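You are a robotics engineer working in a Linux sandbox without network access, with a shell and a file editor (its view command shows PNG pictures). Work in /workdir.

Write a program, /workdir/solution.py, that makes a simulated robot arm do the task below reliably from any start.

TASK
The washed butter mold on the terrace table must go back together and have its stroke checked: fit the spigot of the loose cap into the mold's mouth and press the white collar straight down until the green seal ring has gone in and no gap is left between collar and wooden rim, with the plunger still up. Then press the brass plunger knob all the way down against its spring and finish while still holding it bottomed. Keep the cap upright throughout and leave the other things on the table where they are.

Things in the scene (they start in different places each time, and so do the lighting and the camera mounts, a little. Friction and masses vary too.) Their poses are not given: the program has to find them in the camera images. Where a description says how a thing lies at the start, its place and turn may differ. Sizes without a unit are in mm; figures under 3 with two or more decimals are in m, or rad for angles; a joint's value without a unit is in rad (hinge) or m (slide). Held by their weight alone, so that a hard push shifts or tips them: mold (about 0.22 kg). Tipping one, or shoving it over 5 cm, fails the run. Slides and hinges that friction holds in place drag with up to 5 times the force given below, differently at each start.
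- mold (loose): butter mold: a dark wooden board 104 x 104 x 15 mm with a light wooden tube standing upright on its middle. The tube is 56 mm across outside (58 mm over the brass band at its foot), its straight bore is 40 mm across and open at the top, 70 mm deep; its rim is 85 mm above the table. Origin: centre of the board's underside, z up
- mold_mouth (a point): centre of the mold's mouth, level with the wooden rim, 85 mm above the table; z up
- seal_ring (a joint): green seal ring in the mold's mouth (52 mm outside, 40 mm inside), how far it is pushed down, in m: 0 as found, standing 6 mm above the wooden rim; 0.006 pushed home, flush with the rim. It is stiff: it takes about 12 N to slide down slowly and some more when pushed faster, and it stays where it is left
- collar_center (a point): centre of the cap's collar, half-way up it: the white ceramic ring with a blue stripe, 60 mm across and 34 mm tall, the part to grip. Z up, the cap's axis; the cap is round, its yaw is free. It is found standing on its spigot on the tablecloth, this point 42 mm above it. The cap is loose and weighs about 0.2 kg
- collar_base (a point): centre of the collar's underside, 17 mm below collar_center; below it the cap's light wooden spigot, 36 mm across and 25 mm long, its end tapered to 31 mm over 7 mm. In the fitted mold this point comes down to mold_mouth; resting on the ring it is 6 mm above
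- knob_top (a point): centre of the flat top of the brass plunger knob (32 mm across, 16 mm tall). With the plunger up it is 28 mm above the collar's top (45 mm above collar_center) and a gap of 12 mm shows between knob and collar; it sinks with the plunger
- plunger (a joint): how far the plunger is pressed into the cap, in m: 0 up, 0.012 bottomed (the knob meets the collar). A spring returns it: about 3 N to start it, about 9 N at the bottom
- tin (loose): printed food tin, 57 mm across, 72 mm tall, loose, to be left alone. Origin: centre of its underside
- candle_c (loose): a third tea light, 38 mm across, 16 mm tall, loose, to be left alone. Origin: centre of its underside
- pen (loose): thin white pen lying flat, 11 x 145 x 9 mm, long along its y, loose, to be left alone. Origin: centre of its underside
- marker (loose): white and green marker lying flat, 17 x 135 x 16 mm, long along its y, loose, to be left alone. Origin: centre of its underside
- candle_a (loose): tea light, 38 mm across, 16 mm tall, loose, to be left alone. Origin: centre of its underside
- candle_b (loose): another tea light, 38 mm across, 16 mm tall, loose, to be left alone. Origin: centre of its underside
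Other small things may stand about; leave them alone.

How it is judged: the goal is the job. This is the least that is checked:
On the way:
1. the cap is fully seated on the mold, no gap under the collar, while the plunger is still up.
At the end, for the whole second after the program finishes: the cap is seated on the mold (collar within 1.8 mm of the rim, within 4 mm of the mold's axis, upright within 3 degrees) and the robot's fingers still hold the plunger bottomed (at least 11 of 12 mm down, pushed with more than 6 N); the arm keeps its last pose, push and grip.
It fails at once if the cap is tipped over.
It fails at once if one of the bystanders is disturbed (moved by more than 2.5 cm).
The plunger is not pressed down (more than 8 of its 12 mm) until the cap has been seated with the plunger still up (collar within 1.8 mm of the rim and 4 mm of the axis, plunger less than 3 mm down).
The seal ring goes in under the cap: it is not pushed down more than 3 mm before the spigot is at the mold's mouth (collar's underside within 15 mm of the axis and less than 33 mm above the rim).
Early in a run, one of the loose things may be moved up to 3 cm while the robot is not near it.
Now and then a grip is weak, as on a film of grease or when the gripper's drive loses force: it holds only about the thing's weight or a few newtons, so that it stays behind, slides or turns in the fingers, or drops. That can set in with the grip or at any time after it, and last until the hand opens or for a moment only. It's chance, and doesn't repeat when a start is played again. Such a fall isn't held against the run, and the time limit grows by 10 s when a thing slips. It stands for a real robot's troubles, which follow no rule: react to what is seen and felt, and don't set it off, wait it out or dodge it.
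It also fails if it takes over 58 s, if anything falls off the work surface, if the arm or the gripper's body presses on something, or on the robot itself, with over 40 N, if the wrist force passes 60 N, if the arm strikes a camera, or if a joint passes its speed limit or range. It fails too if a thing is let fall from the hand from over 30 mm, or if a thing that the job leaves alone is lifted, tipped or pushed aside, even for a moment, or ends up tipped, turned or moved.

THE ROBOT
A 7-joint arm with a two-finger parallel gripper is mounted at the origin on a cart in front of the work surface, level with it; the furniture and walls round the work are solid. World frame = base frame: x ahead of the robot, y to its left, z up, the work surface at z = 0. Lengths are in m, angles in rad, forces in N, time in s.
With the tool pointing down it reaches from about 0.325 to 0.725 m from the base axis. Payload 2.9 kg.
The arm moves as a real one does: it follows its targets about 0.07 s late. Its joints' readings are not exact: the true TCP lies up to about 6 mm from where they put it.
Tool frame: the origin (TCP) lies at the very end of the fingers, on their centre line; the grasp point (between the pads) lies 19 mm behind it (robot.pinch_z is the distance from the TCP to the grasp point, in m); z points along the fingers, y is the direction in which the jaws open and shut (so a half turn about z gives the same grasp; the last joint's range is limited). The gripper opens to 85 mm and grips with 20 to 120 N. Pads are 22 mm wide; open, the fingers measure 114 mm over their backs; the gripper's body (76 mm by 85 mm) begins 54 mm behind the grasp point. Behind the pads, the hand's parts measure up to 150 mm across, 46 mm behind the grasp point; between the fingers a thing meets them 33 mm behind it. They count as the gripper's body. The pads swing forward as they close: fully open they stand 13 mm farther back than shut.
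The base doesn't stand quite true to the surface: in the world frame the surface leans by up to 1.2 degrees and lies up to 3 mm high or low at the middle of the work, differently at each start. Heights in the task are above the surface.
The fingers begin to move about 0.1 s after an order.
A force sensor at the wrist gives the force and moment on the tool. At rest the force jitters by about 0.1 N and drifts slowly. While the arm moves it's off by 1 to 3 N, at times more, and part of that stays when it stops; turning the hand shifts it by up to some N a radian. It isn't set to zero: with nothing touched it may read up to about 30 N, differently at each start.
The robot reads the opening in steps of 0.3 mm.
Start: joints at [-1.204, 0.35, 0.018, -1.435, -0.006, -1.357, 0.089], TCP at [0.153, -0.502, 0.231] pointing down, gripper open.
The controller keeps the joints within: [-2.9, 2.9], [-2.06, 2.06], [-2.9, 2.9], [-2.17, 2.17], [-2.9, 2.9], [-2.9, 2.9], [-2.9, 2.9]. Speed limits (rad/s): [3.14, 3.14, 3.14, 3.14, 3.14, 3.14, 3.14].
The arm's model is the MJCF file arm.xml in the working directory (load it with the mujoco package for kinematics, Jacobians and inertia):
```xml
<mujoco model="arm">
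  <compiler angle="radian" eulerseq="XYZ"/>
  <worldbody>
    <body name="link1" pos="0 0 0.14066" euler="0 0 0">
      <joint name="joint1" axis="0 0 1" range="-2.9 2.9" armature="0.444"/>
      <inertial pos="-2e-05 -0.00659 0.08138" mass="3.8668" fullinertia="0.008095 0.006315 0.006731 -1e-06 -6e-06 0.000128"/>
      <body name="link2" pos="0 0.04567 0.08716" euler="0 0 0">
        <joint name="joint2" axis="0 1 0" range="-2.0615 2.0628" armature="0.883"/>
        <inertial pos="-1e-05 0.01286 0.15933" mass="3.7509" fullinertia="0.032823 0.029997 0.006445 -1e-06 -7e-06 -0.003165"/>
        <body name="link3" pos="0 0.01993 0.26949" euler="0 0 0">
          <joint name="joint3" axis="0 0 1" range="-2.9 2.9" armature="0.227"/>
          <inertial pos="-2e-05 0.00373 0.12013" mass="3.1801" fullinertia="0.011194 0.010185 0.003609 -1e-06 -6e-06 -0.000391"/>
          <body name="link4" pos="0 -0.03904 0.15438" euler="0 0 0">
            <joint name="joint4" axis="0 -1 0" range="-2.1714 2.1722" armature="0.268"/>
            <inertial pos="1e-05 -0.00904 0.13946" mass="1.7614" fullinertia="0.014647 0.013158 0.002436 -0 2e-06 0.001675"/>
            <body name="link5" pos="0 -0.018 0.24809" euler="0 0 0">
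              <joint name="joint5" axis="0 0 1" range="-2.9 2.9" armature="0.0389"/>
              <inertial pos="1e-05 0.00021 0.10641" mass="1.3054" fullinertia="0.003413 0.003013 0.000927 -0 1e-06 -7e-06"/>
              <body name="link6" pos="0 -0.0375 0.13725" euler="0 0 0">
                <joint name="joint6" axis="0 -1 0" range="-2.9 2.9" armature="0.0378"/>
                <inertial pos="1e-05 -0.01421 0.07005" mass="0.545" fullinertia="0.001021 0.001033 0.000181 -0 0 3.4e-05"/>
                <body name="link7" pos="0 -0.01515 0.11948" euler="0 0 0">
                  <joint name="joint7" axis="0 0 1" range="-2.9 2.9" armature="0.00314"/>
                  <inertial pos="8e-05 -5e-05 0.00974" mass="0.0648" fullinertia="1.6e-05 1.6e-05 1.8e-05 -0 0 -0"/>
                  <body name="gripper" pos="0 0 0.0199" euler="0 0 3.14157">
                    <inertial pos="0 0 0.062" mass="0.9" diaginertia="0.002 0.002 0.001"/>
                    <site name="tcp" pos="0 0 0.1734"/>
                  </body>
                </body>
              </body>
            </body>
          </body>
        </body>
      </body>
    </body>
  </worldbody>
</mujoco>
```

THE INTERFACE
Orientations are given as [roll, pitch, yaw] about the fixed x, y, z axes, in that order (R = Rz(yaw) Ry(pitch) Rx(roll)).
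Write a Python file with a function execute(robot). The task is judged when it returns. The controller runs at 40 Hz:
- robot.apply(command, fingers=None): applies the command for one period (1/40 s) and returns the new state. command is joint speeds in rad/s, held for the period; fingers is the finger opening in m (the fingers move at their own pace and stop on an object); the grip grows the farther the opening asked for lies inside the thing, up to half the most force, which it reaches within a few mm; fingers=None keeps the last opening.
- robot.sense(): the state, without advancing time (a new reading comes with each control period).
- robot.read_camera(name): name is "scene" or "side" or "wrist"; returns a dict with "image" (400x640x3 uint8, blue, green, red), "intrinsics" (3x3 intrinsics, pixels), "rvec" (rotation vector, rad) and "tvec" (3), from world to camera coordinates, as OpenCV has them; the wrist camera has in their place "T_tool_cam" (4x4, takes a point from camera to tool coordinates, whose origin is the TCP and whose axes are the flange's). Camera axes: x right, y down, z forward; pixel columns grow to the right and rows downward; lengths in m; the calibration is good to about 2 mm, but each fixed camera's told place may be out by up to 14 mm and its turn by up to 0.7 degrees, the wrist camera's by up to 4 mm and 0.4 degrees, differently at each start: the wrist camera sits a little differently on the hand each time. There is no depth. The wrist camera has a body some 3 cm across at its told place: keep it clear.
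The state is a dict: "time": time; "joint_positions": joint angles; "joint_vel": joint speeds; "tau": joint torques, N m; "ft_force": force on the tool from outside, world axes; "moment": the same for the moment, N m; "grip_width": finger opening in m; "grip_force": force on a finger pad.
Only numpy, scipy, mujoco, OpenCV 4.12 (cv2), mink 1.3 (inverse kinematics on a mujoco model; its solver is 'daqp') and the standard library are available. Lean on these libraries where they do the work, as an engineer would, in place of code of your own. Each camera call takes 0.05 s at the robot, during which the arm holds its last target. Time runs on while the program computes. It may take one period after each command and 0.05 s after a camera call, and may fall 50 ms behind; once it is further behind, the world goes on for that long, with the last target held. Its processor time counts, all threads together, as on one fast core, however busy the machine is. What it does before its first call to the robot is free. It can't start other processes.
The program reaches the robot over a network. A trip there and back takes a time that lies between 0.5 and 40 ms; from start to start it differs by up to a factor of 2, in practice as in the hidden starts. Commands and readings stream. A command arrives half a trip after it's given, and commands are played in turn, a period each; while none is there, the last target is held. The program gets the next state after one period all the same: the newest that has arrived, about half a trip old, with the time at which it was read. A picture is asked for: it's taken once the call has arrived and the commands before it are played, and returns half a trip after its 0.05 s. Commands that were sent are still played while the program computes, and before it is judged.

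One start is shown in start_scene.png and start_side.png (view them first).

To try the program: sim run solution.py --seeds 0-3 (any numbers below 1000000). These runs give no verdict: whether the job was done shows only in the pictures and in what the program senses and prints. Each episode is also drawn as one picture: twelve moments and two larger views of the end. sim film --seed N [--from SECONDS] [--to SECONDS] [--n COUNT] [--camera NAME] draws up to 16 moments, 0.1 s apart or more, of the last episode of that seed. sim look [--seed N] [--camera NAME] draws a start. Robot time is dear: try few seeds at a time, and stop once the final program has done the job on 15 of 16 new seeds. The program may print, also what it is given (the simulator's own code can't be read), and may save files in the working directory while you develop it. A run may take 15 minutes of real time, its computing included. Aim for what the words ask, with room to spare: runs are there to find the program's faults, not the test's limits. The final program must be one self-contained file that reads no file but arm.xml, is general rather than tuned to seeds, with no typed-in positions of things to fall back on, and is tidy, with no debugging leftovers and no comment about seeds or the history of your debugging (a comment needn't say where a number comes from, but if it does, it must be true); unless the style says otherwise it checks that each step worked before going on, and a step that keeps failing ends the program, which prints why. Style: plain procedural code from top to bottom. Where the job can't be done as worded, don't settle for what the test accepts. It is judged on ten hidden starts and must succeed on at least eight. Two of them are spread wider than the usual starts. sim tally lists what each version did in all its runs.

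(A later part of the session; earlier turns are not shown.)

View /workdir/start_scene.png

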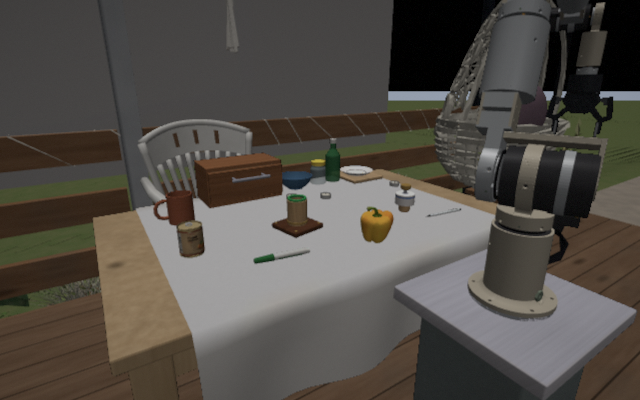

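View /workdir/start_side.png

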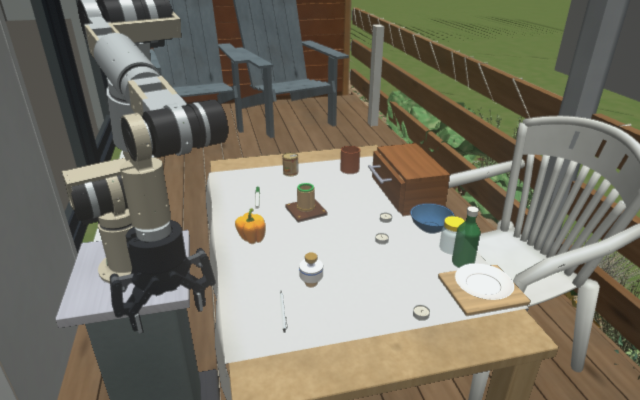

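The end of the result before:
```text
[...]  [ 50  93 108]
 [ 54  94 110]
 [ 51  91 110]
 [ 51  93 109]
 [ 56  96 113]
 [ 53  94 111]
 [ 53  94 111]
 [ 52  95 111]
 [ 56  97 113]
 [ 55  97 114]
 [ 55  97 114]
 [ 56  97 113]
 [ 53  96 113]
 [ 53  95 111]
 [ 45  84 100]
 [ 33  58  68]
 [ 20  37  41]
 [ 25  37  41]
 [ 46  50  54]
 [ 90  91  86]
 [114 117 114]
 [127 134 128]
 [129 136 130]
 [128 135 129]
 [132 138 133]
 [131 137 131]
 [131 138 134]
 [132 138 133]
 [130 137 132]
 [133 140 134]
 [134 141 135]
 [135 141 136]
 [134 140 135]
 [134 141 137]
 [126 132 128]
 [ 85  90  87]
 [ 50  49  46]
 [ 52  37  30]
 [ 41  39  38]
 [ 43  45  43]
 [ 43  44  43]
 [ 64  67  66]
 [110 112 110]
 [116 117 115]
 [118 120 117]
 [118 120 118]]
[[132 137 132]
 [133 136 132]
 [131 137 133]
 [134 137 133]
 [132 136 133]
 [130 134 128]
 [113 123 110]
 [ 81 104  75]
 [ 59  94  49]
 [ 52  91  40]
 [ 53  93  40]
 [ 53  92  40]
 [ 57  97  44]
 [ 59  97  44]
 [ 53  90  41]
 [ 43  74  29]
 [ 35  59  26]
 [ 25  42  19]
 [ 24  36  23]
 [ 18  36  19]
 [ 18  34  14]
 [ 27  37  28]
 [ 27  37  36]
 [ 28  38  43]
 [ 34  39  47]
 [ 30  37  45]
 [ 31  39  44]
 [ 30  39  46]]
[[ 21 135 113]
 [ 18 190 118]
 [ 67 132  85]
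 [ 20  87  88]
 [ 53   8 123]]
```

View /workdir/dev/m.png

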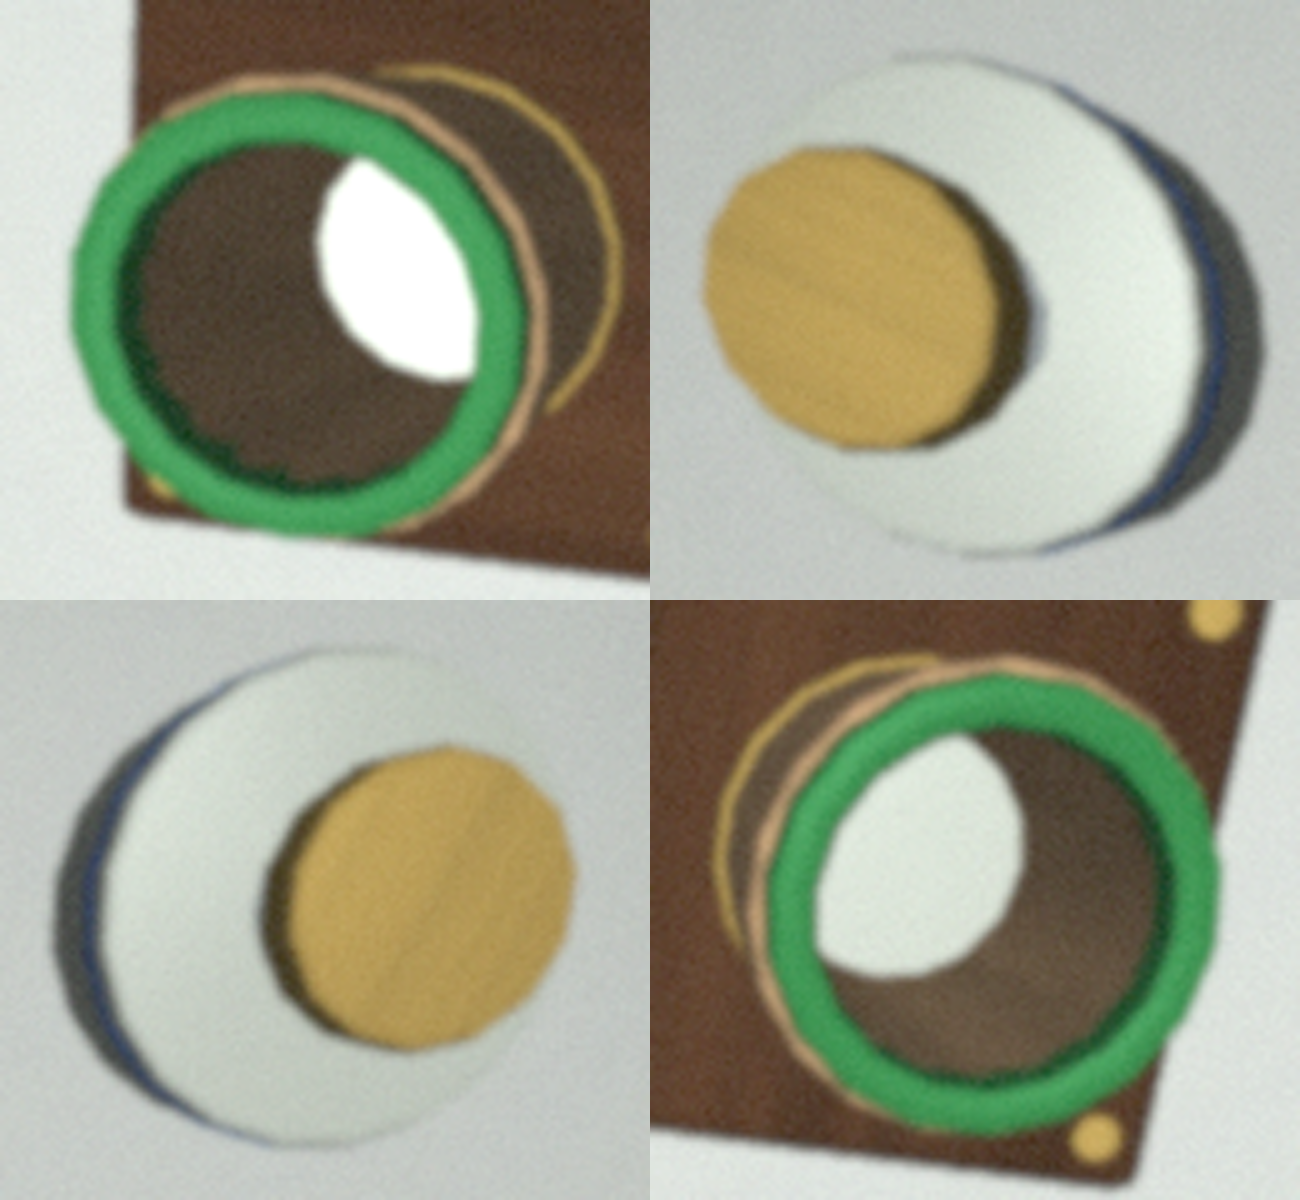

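```bash
cd /workdir; cat > dev/vision.py <<'E'

from scipy.ndimage import map_coordinates
from scipy.optimize import least_squares

def brassiness(image):
    blue, green, red = cv2.split(image)
    return np.minimum(red, green) - blue

def greenness(image):
    blue, green, red = cv2.split(image)
    return green - np.maximum(red, blue)

def make_view(c, hand):
    image = c["image"].astype(np.float32)
    white = np.percentile(image[:250:4, ::4].reshape(-1, 3), 75, axis=0).astype(np.float32)
    return SimpleNamespace(image=image / white, K=np.array(c["intrinsics"]), hand=hand, camera=hand @ c["T_tool_cam"])

def project(view, points):
    local = (points - view.camera[:3, 3]) @ view.camera[:3, :3]
    return (local @ view.K.T)[..., :2] / local[..., 2:]

def unproject(view, pixels, z):
    rays = np.c_[pixels, np.ones(len(pixels))] @ np.linalg.inv(view.K).T @ view.camera[:3, :3].T
    return view.camera[:3, 3] + rays * (z - view.camera[2, 3]) / rays[:, 2:]

def sample(view, image, centre, radii, count=72):
    angles = np.linspace(0, 2 * np.pi, count, endpoint=False)
    spokes = np.c_[np.cos(angles), np.sin(angles), np.zeros(count)]
    pixels = project(view, centre + spokes[:, None] * radii[None, :, None])
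    return spokes, map_coordinates(image, [pixels[..., 1], pixels[..., 0]], order=1)

def fit_circle(view, points, radius):
    guess = np.r_[points[:, :2].mean(axis=0), radius]
    fit = least_squares(lambda c: 1e3*(np.linalg.norm(points[:, :2] - c[:2], axis=1) - c[2]), guess, loss="cauchy", f_scale=0.3, x_scale=1e-3)
    eye = view.camera[:3, 3]
    return eye + (np.r_[fit.x[:2], points[0, 2]] - eye) * radius / fit.x[2], fit.fun

def fit_knob(view, centre):
    colour = brassiness(view.image)
    radii = np.linspace(0.004, 0.026, 111)
    for _ in range(2):
        spokes, v = sample(view, colour, centre, radii)
        level = np.median(v[:, :30])
        found = radii[np.argmax(v < 0.55 * level, axis=1)]-.0001
        centre, res = fit_circle(view, centre + spokes * found[:, None], 0.016)
    return centre, res

def fit_ring(view, centre):
    colour = greenness(view.image)
    radii = np.linspace(0.012, 0.034, 111)
    for _ in range(2):
        spokes, v = sample(view, colour, centre, radii)
        w = np.clip(v - 0.5 * v.max(axis=1, keepdims=True), 0, None)+1e-9
        found = w @ radii / w.sum(axis=1)
        centre, res = fit_circle(view, centre + spokes * found[:, None], 0.023)
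    return centre, res
E
cat dev/motion.py dev/vision.py > dev/t.py; cat >> dev/t.py <<'E'
import pickle,time
np.set_printoptions(precision=4,suppress=True)
for n,c,T in pickle.load(open('dev/d0.pkl','rb')):
    v=make_view(c,T)
    for name,col,fit,z in (('knob',brassiness,fit_knob,.087),('ring',greenness,fit_ring,.089)):
        cnt,_=cv2.findContours((cv2.blur(col(v.image),(3,3))>.15).astype(np.uint8),cv2.RETR_EXTERNAL,cv2.CHAIN_APPROX_NONE)
        for k in cnt:
            if len(k)<30: continue
            p=unproject(v,k[:,0],z); (x,y),r=cv2.minEnclosingCircle(p[:,:2].astype(np.float32)*1e3)
            if not 12<r<34: continue
            t=time.time();ce,res=fit(v,np.array([x/1e3,y/1e3,z]))
            print(n,name,round(r,1),ce*1e3,np.median(abs(res)).round(2),np.mean(abs(res)<.7).round(2),round(time.time()-t,3))
E
python dev/t.py
```

```text
survey knob 19.1 [ 471.6446 -402.022  -698.6247] 1.12 0.43 0.03
survey knob 16.1 [551.8756 235.5265  70.1165] 0.25 1.0 0.014
survey knob 21.1 [ 664.7507  803.0189 -319.2525] 2.62 0.33 0.024
survey ring 17.0 [ 205.2597  578.4994 -218.7276] 4.19 0.21 0.024
survey ring 25.1 [ 494.7304 -181.1311   78.3605] 0.12 1.0 0.014
cap knob 16.9 [246.3401 239.7399 -88.6666] 1.79 0.33 0.024
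cap knob 21.0 [  472.193    533.9764 -3360.8638] 0.0 1.0 0.013
cap ring 25.8 [ 498.4202 -179.1609   89.2216] 0.16 1.0 0.008
cap knob 20.6 [  483.6422   526.0231 -2748.1365] 0.0 1.0 0.014
cap ring 25.9 [ 498.4495 -180.112    89.4159] 0.18 1.0 0.009
cap knob 22.3 [ 418.7566 -364.6553   28.8631] 1.45 0.28 0.025
cap knob 19.3 [  683.1345  -433.4522 -2725.5017] 0.0 0.99 0.017
cap ring 25.5 [ 501.2096 -182.3045   87.2964] 0.08 1.0 0.009
mold knob 26.3 [-2687.6416 -1018.0118 -3364.3962] 0.02 0.88 0.014
mold knob 22.3 [ 474.0882 -355.4478 -111.8366] 1.13 0.43 0.028
mold knob 16.1 [560.3741 237.3036  79.8384] 0.11 1.0 0.01
mold ring 16.4 [341.9972 364.1571  38.041 ] 2.78 0.28 0.023
mold knob 18.4 [  228.2576 -1130.1896  -726.4123] 1.16 0.43 0.03
mold knob 16.1 [560.9724 236.7731  81.8533] 0.11 1.0 0.01
mold knob 15.9 [567.7455 234.3348  80.6164] 0.1 1.0 0.011
```

```bash
cd /workdir; cat > dev/t2.py <<'E'
import pickle,cv2,numpy as np
from scipy.optimize import minimize_scalar
o=pickle.load(open('dev/d0.pkl','rb'))
for i,rows,xr in ((0,range(5,300,3),(520,570)),(2,range(5,290,3),(440,570)),(1,range(5,270,3),(420,545))):
    c=o[i][1]; im=cv2.GaussianBlur(c['image'][...,0].astype(float),(0,0),1); K=np.array(c['intrinsics']); P=[]
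    for r in rows:
        g=-np.gradient(im[r]); s=g[xr[0]:xr[1]]; j=np.argmax(s)+xr[0]
        P.append((j+.5*(g[j-1]-g[j+1])/(g[j-1]-2*g[j]+g[j+1]),r))
    P=np.array(P)
    def f(k):
        U=cv2.undistortPoints(P[:,None],K,np.array([k,0,0,0]),P=K)[:,0]; e=U[:,0]-np.polyval(np.polyfit(U[:,1],U[:,0],1),U[:,1]); 
        m=abs(e)<3; e=U[m,0]-np.polyval(np.polyfit(U[m,1],U[m,0],1),U[m,1]); return e.std()
    print([(k,round(f(k),2)) for k in np.arange(-.1,.05,.01).round(2)])
E
python dev/t2.py | sed 's/np.float64//g'
```

```text
[((-0.1), (1.66)), ((-0.09), (1.59)), ((-0.08), (1.46)), ((-0.07), (1.36)), ((-0.06), (1.2)), ((-0.05), (0.95)), ((-0.04), (0.72)), ((-0.03), (0.52)), ((-0.02), (0.33)), ((-0.01), (0.17)), ((-0.0), (0.05)), ((0.01), (0.15)), ((0.02), (0.28)), ((0.03), (0.4)), ((0.04), (0.52)), ((0.05), (0.63))]
[((-0.1), (1.32)), ((-0.09), (1.15)), ((-0.08), (1.01)), ((-0.07), (0.9)), ((-0.06), (0.79)), ((-0.05), (0.64)), ((-0.04), (0.53)), ((-0.03), (0.41)), ((-0.02), (0.29)), ((-0.01), (0.15)), ((-0.0), (0.05)), ((0.01), (0.14)), ((0.02), (0.25)), ((0.03), (0.37)), ((0.04), (0.48)), ((0.05), (0.58))]
[((-0.1), (0.87)), ((-0.09), (0.76)), ((-0.08), (0.66)), ((-0.07), (0.58)), ((-0.06), (0.48)), ((-0.05), (0.39)), ((-0.04), (0.31)), ((-0.03), (0.23)), ((-0.02), (0.16)), ((-0.01), (0.09)), ((-0.0), (0.06)), ((0.01), (0.1)), ((0.02), (0.16)), ((0.03), (0.23)), ((0.04), (0.37)), ((0.05), (0.46))]
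```

```bash
cd /workdir; cat dev/motion.py dev/vision.py > probe.py; cat >> probe.py <<'E'
import pickle,time
np.set_printoptions(precision=4,suppress=True)
def execute(robot):
    arm=connect(robot); out=[]; log=[]
    class W:
        def apply(s,c,f=None):
            st=robot.apply(c,f); log.append((st,arm.target.q.copy())); return st
    arm.robot=W()
    def snap(n,t=.6):
        st=hold(arm,t)
        c=robot.read_camera('wrist'); out.append((n,c,measured_pose(arm)))
        print(n,arm.state['time'],arm.state['grip_width'],arm.state['grip_force'],arm.state['ft_force'])
        return make_view(c,measured_pose(arm))
    def go(p,yaw,sp=.3):
        move(arm,hand_pose(p,yaw),sp)
        for i in range(2):
            hold(arm,.3)
            e=p-measured_pose(arm)[:3,3]; print('err',e*1e3)
            move(arm,hand_pose(tcp_pose(arm.target)[:3,3]+e,yaw))
    def knob(v,c):
        c,r=fit_knob(v,c); eye=v.camera[:3,3]; c=eye+(c-eye)*15.2/16; print('knob',c*1e3,np.median(abs(r))); return c
    move(arm,hand_pose([.46,0,.34],0,-.2),.4)
    p=np.array([.558,.235,.089]); yaw=.4
    move(arm,hand_pose(p+[0,0,.1],yaw+1.2),.3); p=knob(snap('hi'),p)
    go(p+[0,0,.03],yaw+1.57); v1=snap('a'); p1=knob(v1,p)
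    go(p+[0,0,.03],yaw); v2=snap('b'); p2=knob(v2,p)
    e=np.linalg.solve((v1.hand-v2.hand)[:2,:2],(p1-p2)[:2]); print('e',e)
    p=p2-v2.hand[:3,:2]@e
    go(p-[0,0,.050],yaw,.1); knob(snap('pre'),p2)
    hold(arm,1,.05); knob(snap('grip'),p2)
    move(arm,hand_pose(p+[0,0,.07],yaw),.15); knob(snap('up'),p2+[0,0,.12])
    m=np.array([.499,-.181,.089]); yaw=-.35
    go(m+[-.05*np.cos(yaw),-.05*np.sin(yaw),.06],yaw); v=snap('mold'); m,r=fit_ring(v,m); print(m)
    m=m-v.hand[:3,:2]@e
    go(m+[0,0,.055],yaw); snap('over')
    pickle.dump((out,log),open('dev/d1.pkl','wb'))
E
sim run probe.py --seeds 0; python - <<'E'
import pickle,cv2,numpy as np
o,log=pickle.load(open('dev/d1.pkl','rb')); im=[c['image'] for n,c,T in o]
cv2.imwrite('dev/m.png',cv2.convertScaleAbs(np.vstack([np.hstack(im[i:i+2]) for i in (2,4,6)]),alpha=1.5))
E
python -c "import matplotlib"
```

View /workdir/dev/m.png

```text
seed 0: ran (21.88 s, 0.06 s of it while the program computed)
  peaks (forces smoothed over 0.04 s; joint_speed as a share of its limit): {'wrist_N': 4.06, 'joint_speed': 0.66}
  printed:
    hi 3.7583 0.085525 0.0 [  0.9051  -1.2829 -13.957 ]
    knob [553.7159 221.455   91.6252] 0.15530343173677552
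    err [-4.4845  2.0462 -3.7336]
    err [0.1053 1.9791 3.3055]
    a 6.15 0.085525 0.0 [  2.8965  -1.7327 -14.0354]
    knob [554.5703 222.2531  91.9165] 0.10769880271840025
    err [-4.7604  3.104  -4.7771]
    err [-0.4283  0.8456  1.9839]
    b 9.3417 0.085525 0.0 [ -1.6128   3.8151 -13.875 ]
    knob [553.071  220.3759  91.5021] 0.14382623187964882
    e [-0.0005  0.0016]
    err [-5.0792  3.0159 -3.2071]
    err [0.4243 0.9284 2.2114]
    pre 11.875 0.085525 0.0 [ -1.8003   3.6179 -14.1482]
    knob [554.2084 219.7564  90.9503] 0.11981232591747742
    grip 13.5667 0.057224000000000004 66.12413047696464 [ -1.5532   3.1445 -11.8564]
    knob [554.8208 220.8587  91.0527] 0.13010520820425087
    up 15.075 0.057224000000000004 65.68365800776519 [ -1.9119   3.8491 -16.4504]
    knob [557.6728 217.048  211.8796] 0.1798757946741246
    err [-3.0758  2.3084 -3.7713]
    err [0.8472 0.2048 2.5462]
    mold 18.2167 0.057224000000000004 65.67450662492774 [ -0.078    7.0637 -16.4161]
    [ 0.4977 -0.1796  0.0873]
    err [-0.7133  4.9557 -3.5634]
    err [-0.9606  0.3615  0.5285]
    over 20.475 0.057224000000000004 65.6821788707748 [  0.0408   7.0777 -16.3038]
seed 0 drawn, picture: /workdir/pics/film_3_0.png
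1 run
Traceback (most recent call last):
  File "<string>", line 1, in <module>
    import matplotlib
ModuleNotFoundError: No module named 'matplotlib'
```

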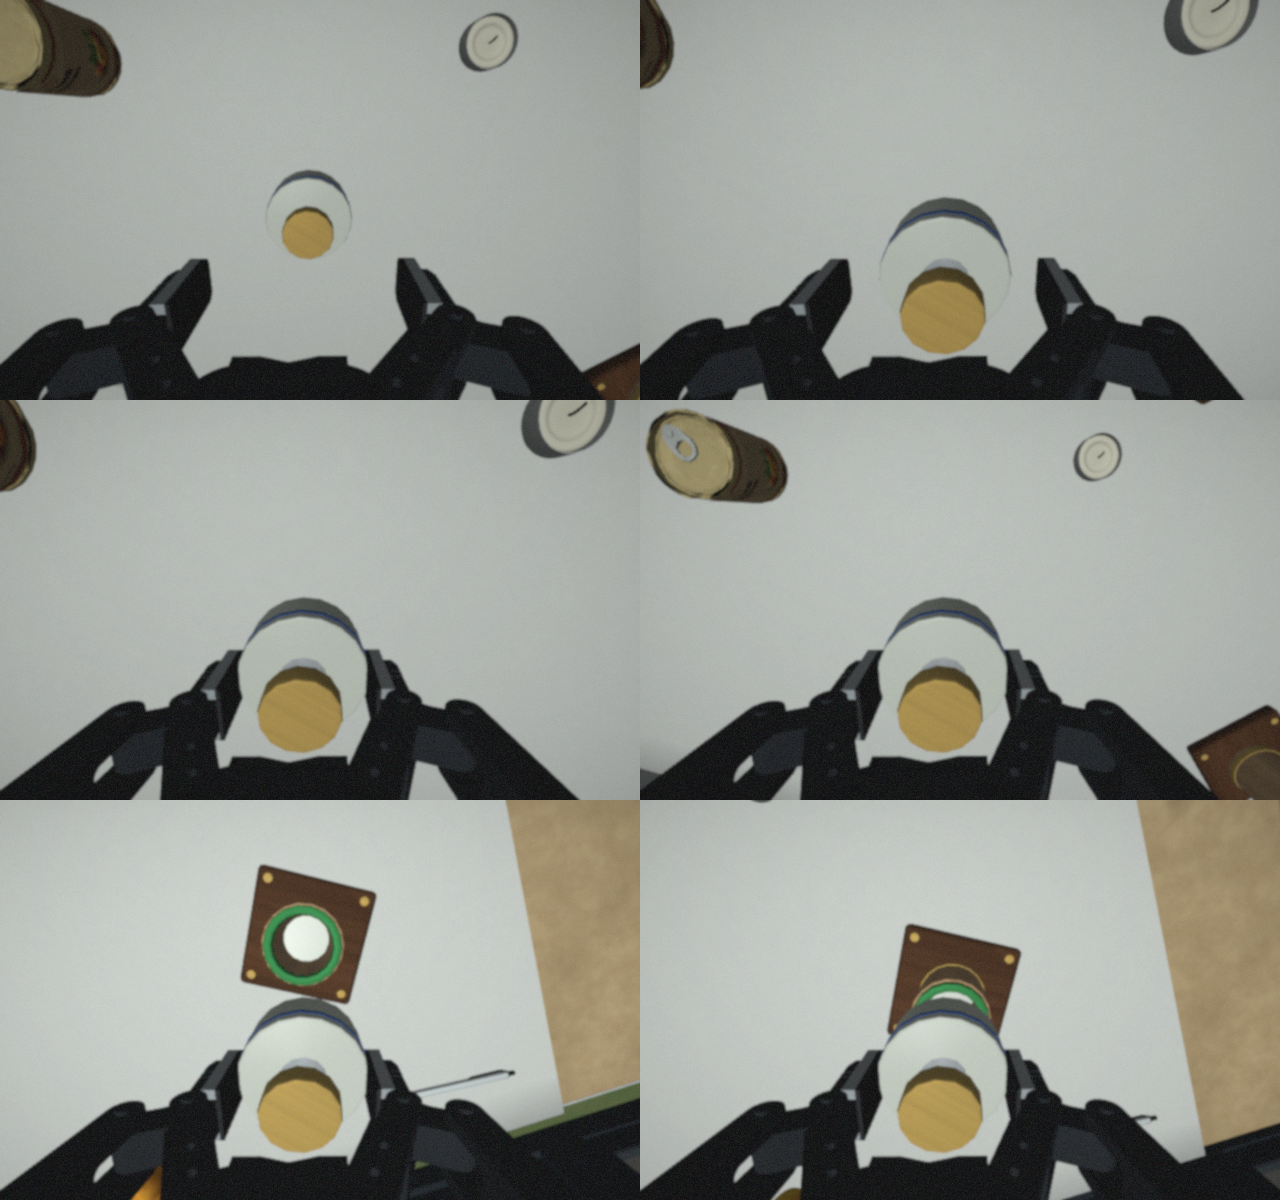

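```bash
cd /workdir; cat dev/motion.py > dev/t.py; cat >> dev/t.py <<'E'
import pickle
np.set_printoptions(precision=1,suppress=True,linewidth=200)
o,log=pickle.load(open('dev/d1.pkl','rb'))
c=mink.Configuration(mujoco.MjModel.from_xml_path('arm.xml'))
for i,(s,q) in enumerate(log):
    if i%4 and i>5 or 1<s['time']<8: continue
    c.update(q);a=tcp_pose(c);c.update(s['joint_positions']);b=tcp_pose(c)
    print(round(s['time'],2),1e3*(s['joint_positions']-q),a[:3,3]*1e3,(b-a)[:3,3]*1e3,s['ft_force'],round(s['grip_width']*1e3,1),round(s['grip_force']))
E
python dev/t.py
```

```text
0.01 [-16.3  -3.9  22.2  -4.5  -7.6   0.4   6.3] [ 156.3 -498.6  228.6] [-0. -0. -0.] [  4.3   8.2 -13.8] 85.5 0
0.03 [-16.5  -3.8  22.3  -4.2  -7.8   0.3   6.4] [ 156.3 -498.5  228.6] [-0.  -0.1 -0. ] [  4.5   8.3 -13.9] 85.5 0
0.06 [-14.9  -2.9  19.3  -3.4  -7.6   0.7   6. ] [ 156.5 -498.2  228.7] [-0.5 -0.5 -0.1] [  6.4   8.6 -13.6] 85.5 0
0.08 [-11.1  -1.7  12.4  -2.4  -7.9   1.5   4.3] [ 156.8 -497.7  228.8] [-1.8 -1.2 -0. ] [  4.6   7.3 -14.4] 85.5 0
0.11 [-8.9 -0.2  7.1  0.4 -8.3 -1.3  3.5] [ 157.4 -496.8  229. ] [-3.4 -1.6  0.4] [  3.5   8.2 -13.5] 85.5 0
0.13 [-8.8  2.4  3.6  4.1 -7.8 -3.1  3.5] [ 158.1 -495.5  229.3] [-4.6 -2.7  0.6] [  4.1   8.3 -13.5] 85.5 0
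0.21 [-17.6  16.4  -0.4  19.6  -6.1  -6.2   6.2] [ 162.2 -488.9  230.8] [-8.3 -9.  -0.8] [  4.    8.6 -14.9] 85.5 0
0.31 [-40.   35.3  -7.3  44.3  -7.3  -6.8  12.1] [ 172.5 -472.   234.5] [-18.6 -22.5  -0.6] [  2.5   7.6 -13.7] 85.5 0
0.41 [-60.5  53.5 -10.7  60.8  -8.7  -9.2  17.4] [ 188.9 -445.1  240.5] [-25.8 -32.8  -2.6] [  2.3   7.2 -13.6] 85.5 0
0.51 [-84.1  68.3  -7.   70.2  -9.8  -7.7  18. ] [ 211.3 -408.3  248.7] [-28.7 -42.3  -4.7] [  2.4   8.2 -14.3] 85.5 0
0.61 [-111.4   75.3   -6.4   69.2   -9.8   -3.2   11.6] [ 238.8 -363.   258.8] [-32.3 -50.9  -6.2] [  0.8   8.  -14.3] 85.5 0
0.71 [-139.9   71.8   -7.    57.5   -7.5    1.4   -1.8] [ 270.2 -311.4  270.4] [-35.2 -57.4  -7.1] [  0.1   6.7 -13.4] 85.5 0
0.81 [-164.    56.5   -7.2   37.3   -2.8    4.8  -19.4] [ 303.8 -256.3  282.7] [-36.1 -61.2  -7.4] [ -1.    7.9 -14.7] 85.5 0
0.91 [-172.3   32.3   -8.9   13.3    3.7    7.3  -30.9] [ 337.6 -200.8  295.1] [-34.2 -61.7  -7.1] [  0.8   6.4 -16.1] 85.5 0
8.04 [-4.5 -2.3 -4.6  8.6 -1.1 -1.3  0.4] [553.2 221.8 121.1] [ 5.2 -3.6  4.8] [ -1.8   3.9 -14.1] 85.5 0
8.14 [-11.1   0.7  -4.6  23.   -1.1 -13.5  -6.4] [549.4 224.2 117.3] [ 8.9 -6.1  8.1] [ -2.1   3.8 -13.9] 85.5 0
8.24 [-9.8  1.2 -4.6 15.4 -1.  -3.9 -2.6] [549.  224.6 116.8] [ 8.2 -5.6  5.1] [ -1.7   3.7 -14.6] 85.5 0
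8.34 [-5.7  1.  -4.4 10.8 -0.9 -2.1 -1.4] [549.  224.6 116.8] [ 5.9 -3.9  3.6] [ -2.2   4.4 -13.5] 85.5 0
8.44 [-5.6  0.9 -4.6  9.2 -1.1 -1.2 -1.4] [549.  224.6 116.8] [ 5.6 -4.2  3.1] [ -1.9   3.5 -13.9] 85.5 0
8.54 [-4.8  0.9 -4.5  8.1 -1.  -0.6 -1.4] [548.9 224.6 116.9] [ 5.1 -3.8  2.7] [ -1.7   4.  -14. ] 85.5 0
8.64 [-5.6  2.4 -4.6  6.  -1.1  2.6 -2.6] [548.6 225.2 118.3] [ 5.2 -4.3  1.1] [ -1.8   3.4 -14.1] 85.5 0
8.74 [-4.7  2.9 -4.6  5.4 -1.1  3.8 -2. ] [548.5 225.4 118.8] [ 5.  -3.8  0.5] [ -1.6   3.8 -13.9] 85.5 0
8.84 [-4.   2.9 -4.6  5.5 -1.1  3.3 -1.6] [548.5 225.4 118.8] [ 4.7 -3.5  0.6] [ -1.7   3.8 -14.1] 85.5 0
8.94 [-4.   2.9 -4.6  5.5 -1.1  2.  -1.6] [548.5 225.4 118.8] [ 4.3 -3.7  0.6] [ -1.8   3.7 -13.9] 85.5 0
9.04 [-4.   2.9 -4.6  5.4 -1.1  1.4 -1.6] [548.5 225.4 118.8] [ 4.2 -3.8  0.6] [ -1.8   3.6 -13.8] 85.5 0
9.14 [-4.   2.7 -4.6  5.4 -1.1  0.9 -1.6] [548.5 225.4 118.8] [ 4.  -3.8  0.7] [ -1.8   3.6 -13.9] 85.5 0
9.24 [-4.   1.5 -4.6  5.5 -1.1  0.7 -1.6] [548.5 225.4 118.8] [ 4.1 -3.8  1.4] [ -1.8   3.7 -14. ] 85.5 0
9.34 [-4.   0.8 -4.6  5.5 -1.1  0.5 -1.6] [548.5 225.4 118.8] [ 4.1 -3.8  1.8] [ -1.6   3.8 -13.9] 85.5 0
9.53 [-3.9 -1.2 -4.6  7.  -1.1 -2.5 -1.4] [548.6 225.3 117.5] [ 4.1 -3.7  3.6] [ -1.7   3.7 -14. ] 85.5 0
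9.62 [ -3.1  -8.8  -4.6  15.1  -1.1 -17.8  -0.6] [549.  225.  110.2] [ 3.7 -3.4 10.9] [ -2.1   3.4 -13.7] 85.5 0
9.72 [ -1.5 -22.1  -4.6  25.   -1.2 -30.2   0.9] [549.8 224.4  96. ] [ 5.7 -1.4 22.3] [ -1.8   3.9 -12.8] 85.5 0
9.82 [  0.2 -26.9  -4.6  25.8  -0.2 -37.8   1.2] [550.8 223.6  77.8] [ 4.6 -0.5 25.2] [ -1.2   4.1 -13.9] 85.5 0
9.93 [  0.6 -27.   -4.6  23.   -0.1 -36.8   1.1] [551.8 222.9  60.3] [ 4.3 -0.4 24.2] [ -2.1   4.3 -14.7] 85.5 0
10.03 [  0.2 -21.6  -4.5  17.7  -0.1 -27.3   0.7] [552.5 222.3  47.7] [ 4.4 -0.6 19.1] [ -1.9   5.2 -15.7] 85.5 0
10.12 [ -0.9 -12.   -4.5  11.9  -0.1 -13.1  -0.3] [552.8 222.1  42.1] [ 4.7 -1.2 11.4] [ -1.4   4.3 -15.2] 85.5 0
10.22 [-2.3 -4.  -4.5  7.9 -0.1 -2.8 -1.1] [552.9 222.1  41.5] [ 4.8 -2.1  5.3] [ -2.4   4.  -14.4] 85.5 0
10.32 [-3.  -2.1 -4.5  7.4 -0.1 -0.4 -1.3] [552.9 222.1  41.5] [ 5.1 -2.4  4. ] [ -1.6   3.7 -13.8] 85.5 0
10.43 [-3.5 -1.5 -4.5  7.3 -0.1 -0.1 -1.4] [552.9 222.1  41.5] [ 5.2 -2.7  3.6] [ -1.7   3.8 -13.8] 85.5 0
10.53 [-3.8 -1.  -4.5  7.  -0.1  0.1 -1.5] [552.9 222.1  41.5] [ 5.1 -3.   3.2] [ -1.8   3.8 -13.8] 85.5 0
10.62 [-8.1  0.9 -4.5 14.4 -0.1 -5.7 -5.6] [550.3 223.6  39.9] [ 7.5 -4.7  4.5] [ -1.5   3.7 -13.7] 85.5 0
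10.72 [-11.5   2.5  -4.6  14.1  -0.2  -5.   -6.3] [547.8 225.1  38.3] [ 8.1 -6.6  3.5] [ -1.1   3.3 -13.6] 85.5 0
10.82 [-8.1  2.5 -4.6  6.8 -0.1 -0.7 -2.6] [547.8 225.1  38.3] [ 5.2 -5.8  1. ] [ -2.    3.  -14.2] 85.5 0
10.93 [-4.9  2.5 -4.4  6.5 -0.   0.3 -2. ] [547.8 225.1  38.3] [ 4.6 -3.8  1. ] [ -1.9   4.2 -14.2] 85.5 0
11.03 [-5.2  2.5 -4.6  6.5 -0.1  0.3 -1.8] [547.8 225.1  38.3] [ 4.7 -4.1  1. ] [ -1.6   3.6 -14. ] 85.5 0
11.12 [-4.7  2.8 -4.5  5.3 -0.1  1.8 -2. ] [547.9 225.3  38.9] [ 4.4 -3.9  0.4] [ -1.9   3.7 -14.1] 85.5 0
11.22 [-5.   3.8 -4.6  2.2 -0.1  5.9 -2.3] [548.2 226.   40.5] [ 4.  -4.3 -1.2] [ -1.8   3.7 -14.1] 85.5 0
11.32 [-4.1  3.7 -4.5  2.1 -0.1  4.  -1.7] [548.2 226.   40.5] [ 3.2 -4.1 -1.2] [ -2.4   3.6 -14.3] 85.5 0
11.43 [-4.   2.5 -4.5  2.1 -0.1  2.3 -1.6] [548.2 226.   40.5] [ 3.  -4.2 -0.5] [ -1.8   3.5 -14.4] 85.5 0
11.53 [-4.   1.5 -4.5  2.7 -0.1  1.5 -1.6] [548.2 226.   40.5] [ 3.2 -4.1  0.3] [ -1.9   3.6 -14.4] 85.5 0
11.62 [-4.   0.7 -4.5  4.4 -0.1  1.1 -1.6] [548.2 226.   40.5] [ 4.  -3.7  1.3] [ -1.9   3.7 -13.7] 85.5 0
11.72 [-4.   0.3 -4.5  5.3 -0.1  0.8 -1.6] [548.2 226.   40.5] [ 4.4 -3.5  1.9] [ -1.7   3.6 -13.8] 85.5 0
11.82 [-4.   0.1 -4.5  5.8 -0.1  0.6 -1.6] [548.2 226.   40.5] [ 4.6 -3.4  2.2] [ -1.8   3.7 -13.9] 85.5 0
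12.02 [-4.  -0.1 -4.5  6.3 -0.1  0.4 -1.6] [548.2 226.   40.5] [ 4.8 -3.2  2.4] [ -1.6   3.7 -14.2] 85.5 0
12.12 [-4.  -0.1 -4.5  6.4 -0.1  0.3 -1.6] [548.2 226.   40.5] [ 4.8 -3.2  2.5] [ -1.5   3.7 -14.1] 84.0 0
12.22 [-4.  -0.1 -4.5  6.5 -0.1  0.3 -1.6] [548.2 226.   40.5] [ 4.9 -3.2  2.5] [ -1.7   3.8 -14.1] 70.9 0
12.32 [-4.4 -0.7 -4.5  7.4 -0.  -0.3 -2.7] [548.2 226.   40.5] [ 5.2 -3.2  3.1] [ -3.1   2.9 -16.1] 57.2 67
12.42 [-4.4 -0.9 -4.6  7.3 -0.3  1.8 -2.3] [548.2 226.   40.5] [ 5.9 -3.1  3.3] [ -1.5   3.4 -12.3] 57.2 66
12.52 [-4.4 -0.9 -4.6  7.3 -0.3  1.8 -2.3] [548.2 226.   40.5] [ 5.9 -3.1  3.3] [ -1.4   3.2 -12.4] 57.2 66
12.62 [-4.4 -0.9 -4.7  7.3 -0.3  1.8 -2.3] [548.2 226.   40.5] [ 5.9 -3.1  3.3] [ -1.4   3.2 -12.2] 57.2 66
12.72 [-4.4 -0.9 -4.7  7.3 -0.3  1.8 -2.3] [548.2 226.   40.5] [ 5.9 -3.1  3.3] [ -1.5   3.3 -12.3] 57.2 66
12.82 [-4.8 -0.9 -4.3  7.3 -0.3  1.8 -2.3] [548.2 226.   40.5] [ 5.9 -3.1  3.3] [ -1.5   3.2 -12.1] 57.2 66
12.92 [-4.9 -0.9 -4.1  7.3 -0.4  1.8 -2.3] [548.2 226.   40.5] [ 5.9 -3.1  3.2] [ -1.5   3.1 -11.9] 57.2 66
13.02 [-5.  -0.9 -4.1  7.3 -0.4  1.8 -2.3] [548.2 226.   40.5] [ 5.9 -3.1  3.2] [ -1.4   3.1 -11.9] 57.2 66
13.12 [-5.  -0.9 -4.1  7.3 -0.4  1.8 -2.3] [548.2 226.   40.5] [ 5.9 -3.1  3.2] [ -1.4   3.1 -11.9] 57.2 66
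13.22 [-5.  -0.9 -4.1  7.3 -0.4  1.8 -2.3] [548.2 226.   40.5] [ 5.9 -3.1  3.2] [ -1.5   3.1 -11.8] 57.2 66
13.32 [-5.  -0.9 -4.1  7.3 -0.4  1.8 -2.3] [548.2 226.   40.5] [ 5.9 -3.1  3.2] [ -1.4   3.  -11.9] 57.2 66
13.42 [-5.  -0.9 -4.1  7.3 -0.4  1.8 -2.3] [548.2 226.   40.5] [ 5.9 -3.1  3.2] [ -1.5   3.1 -11.9] 57.2 66
13.52 [-5.  -0.9 -4.1  7.3 -0.4  1.8 -2.3] [548.2 226.   40.5] [ 5.9 -3.1  3.2] [ -1.5   3.2 -11.8] 57.2 66
13.7 [-4.9 -0.6 -4.1  7.1 -0.4  2.3 -2.3] [548.2 226.   40.8] [ 5.9 -3.1  3. ] [ -1.4   3.1 -11.9] 57.2 66
13.8 [-4.5  6.  -4.   2.  -0.3 13.9 -1.9] [548.4 225.8  46.4] [ 5.6 -2.9 -2.6] [ -1.4   2.9 -14.1] 57.2 66
13.9 [-2.9 19.3 -3.4 -9.4  0.1 31.7 -0.6] [549.  225.3  62.3] [  2.9  -2.7 -14.3] [ -2.5   3.2 -18. ] 57.2 66
14.0 [ -0.2  27.3  -3.4 -20.3   0.1  48.9   1.3] [550.  224.5  87. ] [  1.7  -1.5 -22.8] [ -2.3   4.7 -16.2] 57.2 66
14.1 [  1.2  27.2  -3.5 -28.2   0.1  58.3   1.5] [551.1 223.6 115. ] [  1.6  -0.5 -25.8] [ -2.3   4.7 -15.4] 57.2 66
14.2 [  1.5  20.3  -3.6 -28.3   0.   53.6   1.3] [552.  222.8 139.7] [  2.   -0.2 -22. ] [ -1.9   4.2 -15.9] 57.2 66
14.3 [  1.1  10.7  -3.6 -18.3  -0.   36.    0.7] [552.6 222.3 155.6] [  2.6  -0.2 -12.8] [ -1.7   4.4 -15.1] 57.2 66
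14.4 [ 0.3  2.4 -3.6 -3.1 -0.  13.8 -0.2] [552.9 222.1 161.2] [ 3.  -0.5 -2.3] [ -1.4   2.8 -15.3] 57.2 66
14.5 [-0.8 -0.9 -3.6  5.5  0.   1.4 -0.9] [552.9 222.1 161.5] [ 3.2 -1.1  2.7] [ -1.6   4.1 -15.5] 57.2 66
14.6 [-2.  -0.7 -3.6  5.8  0.  -0.3 -1.2] [552.9 222.1 161.5] [ 3.1 -1.9  2.8] [ -1.8   3.9 -16.4] 57.2 66
14.7 [-2.9 -0.7 -3.6  5.8  0.1 -0.4 -1.3] [552.9 222.1 161.5] [ 3.3 -2.4  2.7] [ -1.8   3.8 -16.8] 57.2 66
14.8 [-3.6 -0.6 -3.6  5.8  0.1 -0.3 -1.4] [552.9 222.1 161.5] [ 3.5 -2.8  2.7] [ -1.8   3.8 -16.6] 57.2 66
14.9 [-4.  -0.7 -3.6  5.8  0.1 -0.3 -1.5] [552.9 222.1 161.5] [ 3.5 -3.   2.7] [ -1.9   3.7 -16.7] 57.2 66
15.0 [-4.1 -0.7 -3.6  6.6  0.  -0.3 -1.5] [552.9 222.1 161.5] [ 3.9 -2.9  3.1] [ -2.    3.7 -16.4] 57.2 66
15.19 [-4.2 -0.7 -3.6  6.8  0.1 -0.4 -1.6] [552.9 222.  161.5] [ 4.  -2.9  3.1] [ -1.9   3.9 -16.4] 57.2 66
15.29 [-1.   2.9 -3.5 12.7  0.1 -2.7 -3.1] [552.2 219.5 161.4] [ 4.7 -0.5  3.2] [ -1.9   4.1 -16.5] 57.2 66
15.39 [  9.9  15.7  -3.3  35.2   0.2 -10.6  -8.5] [549.5 209.  161.1] [8.  8.3 3.9] [ -1.5   4.1 -16.1] 57.2 66
15.49 [ 25.7  29.1  -3.2  57.4   0.2 -16.1 -13.6] [543.8 187.5 160.4] [11.6 19.8  4.4] [ -2.3   5.2 -15.7] 57.2 66
15.59 [ 44.1  40.6  -3.2  75.2   0.2 -22.8 -17.4] [535.2 154.4 159.3] [14.4 30.9  4.6] [ -0.7   4.6 -16.3] 57.2 66
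15.69 [ 63.2  46.3  -3.3  84.1   0.2 -25.6 -17.4] [524.  111.5 157.9] [17.1 40.5  5.2] [ -0.4   4.9 -17.5] 57.2 66
15.79 [ 80.5  44.6  -3.4  81.3   0.1 -24.  -13.2] [511.   61.9 156.3] [19.1 46.7  5.8] [  0.6   6.2 -16.5] 57.2 66
15.89 [ 92.6  36.   -3.5  68.6   0.1 -19.5  -6.3] [497.3   9.5 154.6] [19.9 48.8  6.2] [  0.1   5.8 -17.4] 57.2 66
15.99 [ 96.   23.3  -3.7  50.4  -0.  -13.9   0.3] [484.  -41.3 153. ] [19.2 46.5  6.4] [ -1.8   5.7 -15.5] 57.2 66
16.09 [ 87.7  10.6  -3.8  32.2  -0.1 -11.7   5.7] [472.3 -86.3 151.5] [16.3 39.8  6.3] [ -0.2   6.5 -15.9] 57.2 66
16.19 [63.2  1.4 -4.  18.6 -0.  -7.1  6.2] [ 463.  -122.   150.4] [12.7 26.9  6. ] [  0.3   6.  -17.2] 57.2 66
16.29 [ 38.4  -2.9 -12.6  11.4  -0.4  -4.9   4.7] [ 456.6 -146.5  149.6] [ 6.9 11.   5.8] [ -0.2   2.9 -16.4] 57.2 66
16.39 [ 14.8  -5.4 -11.2   8.8  -0.2  -2.9   2.3] [ 453.1 -159.6  149.1] [3.5 0.8 6.1] [ -1.5   4.5 -15.9] 57.2 66
16.49 [ -4.8  -6.3 -12.4   7.9  -0.3  -2.7   0.2] [ 452.1 -163.7  149. ] [-0.3 -8.6  6.2] [ -0.7   5.7 -16.4] 57.2 66
16.59 [-10.7  -6.4 -10.5   7.9  -0.1  -1.4  -1. ] [ 452.  -163.9  149. ] [ -0.5 -10.4   6.2] [ -0.6   6.3 -16.5] 57.2 66
16.69 [-7.5 -4.6 -2.   7.8 -0.3  0.  -1.2] [ 452.  -163.9  149. ] [ 2.3 -5.4  5. ] [ -0.8   5.8 -16.6] 57.2 66
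16.79 [ 0.8 -3.1 -0.7  8.   0.3 -0.  -1.4] [ 452.  -163.9  149. ] [ 3.9 -0.9  4.3] [  0.8   8.5 -16.6] 57.2 66
16.89 [-2.5 -1.7 -1.1  8.2 -0.1 -0.6 -1.4] [ 452.  -163.8  148.9] [ 3.1 -2.6  3.7] [  0.5   6.3 -16.2] 57.2 66
16.99 [-4.7  1.6 -1.1 19.1 -0.1 -8.3 -3.6] [ 449.8 -162.2  146.3] [ 5.3 -4.2  5.9] [  0.5   6.6 -15.7] 57.2 66
17.09 [-3.1  2.8 -1.4 12.6  0.  -2.7 -3.5] [ 449.  -161.5  145.2] [ 4.1 -3.3  3.1] [  0.2   6.7 -16.3] 57.2 66
17.19 [-0.1  2.7 -2.   7.2  0.1 -0.8 -2.3] [ 449.  -161.5  145.2] [ 2.5 -1.7  1.3] [  0.3   7.5 -16.6] 57.2 66
17.29 [-0.7  2.7 -3.4  7.1 -0.  -0.1 -2. ] [ 449.  -161.5  145.2] [ 2.2 -2.6  1.3] [ -0.2   6.9 -16.4] 57.2 66
17.39 [-0.4  2.7 -3.5  6.9  0.   0.1 -1.9] [ 449.  -161.5  145.2] [ 2.2 -2.5  1.2] [  0.1   7.  -16.4] 57.2 66
17.49 [-1.4  3.3 -3.5  4.   0.   3.6 -2.2] [ 449.4 -161.4  146.5] [ 1.7 -2.9 -0.1] [ -0.    7.  -16.6] 57.2 66
17.59 [-2.5  3.3 -4.1  1.  -0.   7.  -2.1] [ 449.8 -161.3  147.8] [ 1.  -3.5 -1.1] [ -0.    7.1 -16.9] 57.2 66
17.69 [-2.9  1.7 -4.2  1.   0.   3.1 -1.7] [ 449.8 -161.3  147.8] [-0.1 -3.5 -0.3] [ -0.6   7.3 -16.5] 57.2 66
17.79 [-3.6  1.  -4.2  1.7  0.   1.9 -1.6] [ 449.8 -161.3  147.8] [-0.2 -3.8  0.2] [ -0.3   7.1 -16.4] 57.2 66
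17.89 [-3.9  0.4 -4.2  3.7  0.   1.4 -1.6] [ 449.8 -161.3  147.8] [ 0.5 -4.2  1.2] [  0.1   7.6 -16.5] 57.2 66
17.99 [-4.1  0.1 -4.2  4.9  0.   1.  -1.6] [ 449.8 -161.3  147.8] [ 0.9 -4.4  1.8] [ -0.1   7.3 -16.4] 57.2 66
18.09 [-4.2 -0.  -4.2  5.6  0.   0.7 -1.6] [ 449.8 -161.3  147.8] [ 1.2 -4.5  2.1] [ -0.1   7.2 -16.2] 57.2 66
18.19 [-4.2 -0.1 -4.2  6.   0.   0.5 -1.6] [ 449.8 -161.3  147.8] [ 1.3 -4.5  2.3] [ -0.1   7.1 -16.4] 57.2 66
18.38 [-4.  -3.2 -4.2  2.5  0.   1.1 -1.3] [ 451.1 -161.8  147.6] [ 0.2 -4.1  2.6] [ -0.    7.2 -16.4] 57.2 66
18.48 [ -2.4 -27.   -4.3 -22.7   0.1   5.2   0.4] [ 461.3 -165.3  146.5] [-8.3 -1.2  5.3] [ -1.8   7.7 -16.8] 57.2 66
18.57 [ -1.1 -46.8  -4.6 -44.5   0.   11.4   2.3] [ 478.8 -171.4  144.5] [-14.7   1.    8. ] [ -1.8   7.9 -15.9] 57.2 66
18.68 [ -1.8 -41.8  -4.5 -39.8   0.   12.2   1.9] [ 493.6 -176.5  142.8] [-12.5   0.1   7.8] [  0.6   7.1 -16.4] 57.2 66
18.77 [ -3.6 -19.2  -4.4 -11.   -0.   10.2   0.5] [ 498.7 -178.3  142.3] [-2.  -3.8  6.5] [  2.1   6.4 -15.6] 57.2 66
18.88 [-4.4 -6.  -4.4  5.4  0.   3.9 -0.6] [ 498.7 -178.3  142.3] [ 2.3 -5.4  5.3] [  0.4   7.2 -16.6] 57.2 66
18.98 [-4.3 -3.8 -4.4  6.4  0.   1.  -1. ] [ 498.7 -178.3  142.3] [ 1.7 -5.2  4.5] [ -0.1   7.  -16.6] 57.2 66
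19.07 [-4.3 -2.6 -4.4  6.3  0.  -1.9 -1.2] [ 498.7 -178.3  142.3] [ 0.7 -4.9  3.8] [ -0.1   6.9 -17.1] 57.2 66
19.18 [-5.2 -1.4 -4.4  7.7  0.  -3.  -2.2] [ 498.6 -177.8  141.9] [ 0.8 -5.4  3.7] [  0.    7.3 -16.2] 57.2 66
19.27 [-12.1   0.2  -4.5  17.5  -0.  -11.6  -8.7] [ 498.1 -173.8  139.1] [ 1.3 -9.3  6.3] [ -1.1   7.1 -16.3] 57.2 66
19.38 [-10.4   0.4  -4.5  15.1  -0.   -1.3  -3.8] [ 498.  -173.3  138.7] [ 3.6 -9.   5.3] [  0.    6.6 -17.1] 57.2 66
19.48 [-5.2  0.3 -4.2 11.3  0.1 -3.3 -2.2] [ 498.  -173.3  138.7] [ 2.3 -5.6  4. ] [ -1.5   7.7 -16.1] 57.2 66
19.57 [-5.1  0.3 -4.5  9.5 -0.  -1.9 -1.9] [ 498.  -173.3  138.7] [ 1.8 -5.6  3.4] [  0.1   7.2 -16.1] 57.2 66
19.68 [-4.2  0.4 -4.4  8.4  0.  -1.1 -1.8] [ 498.  -173.3  138.7] [ 1.7 -5.1  2.9] [ -0.1   7.3 -16.4] 57.2 66
19.77 [-4.2  2.3 -4.5  9.4 -0.  -0.5 -1.8] [ 497.3 -173.1  139.1] [ 2.2 -5.3  2.3] [ -0.    7.  -16.1] 57.2 66
19.88 [-4.1  3.1 -4.5  7.9  0.  -0.3 -1.7] [ 497.  -173.   139.2] [ 1.6 -5.   1.4] [ -0.5   6.8 -16.7] 57.2 66
19.98 [-4.   3.1 -4.4  6.9  0.  -0.2 -1.6] [ 497.  -173.   139.2] [ 1.1 -4.8  1. ] [ -0.1   7.1 -16.2] 57.2 66
20.07 [-4.   3.1 -4.4  6.8  0.  -0.2 -1.6] [ 497.  -173.   139.2] [ 1.1 -4.8  1. ] [  0.    7.3 -16.2] 57.2 66
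20.18 [-4.   3.1 -4.4  6.7  0.  -0.2 -1.6] [ 497.  -173.   139.2] [ 1.1 -4.8  1. ] [  0.1   7.2 -16.1] 57.2 66
20.27 [-4.   3.  -4.4  6.7  0.   0.5 -1.6] [ 497.  -173.   139.2] [ 1.2 -4.8  1. ] [  0.    7.  -16.5] 57.2 66
20.38 [-4.   1.9 -4.4  6.7  0.   0.4 -1.6] [ 497.  -173.   139.2] [ 1.3 -4.9  1.5] [ -0.    7.  -16.3] 57.2 66
20.48 [-4.   1.  -4.4  6.7  0.   0.5 -1.6] [ 497.  -173.   139.2] [ 1.4 -4.9  2. ] [  0.    7.1 -16.3] 57.2 66
```

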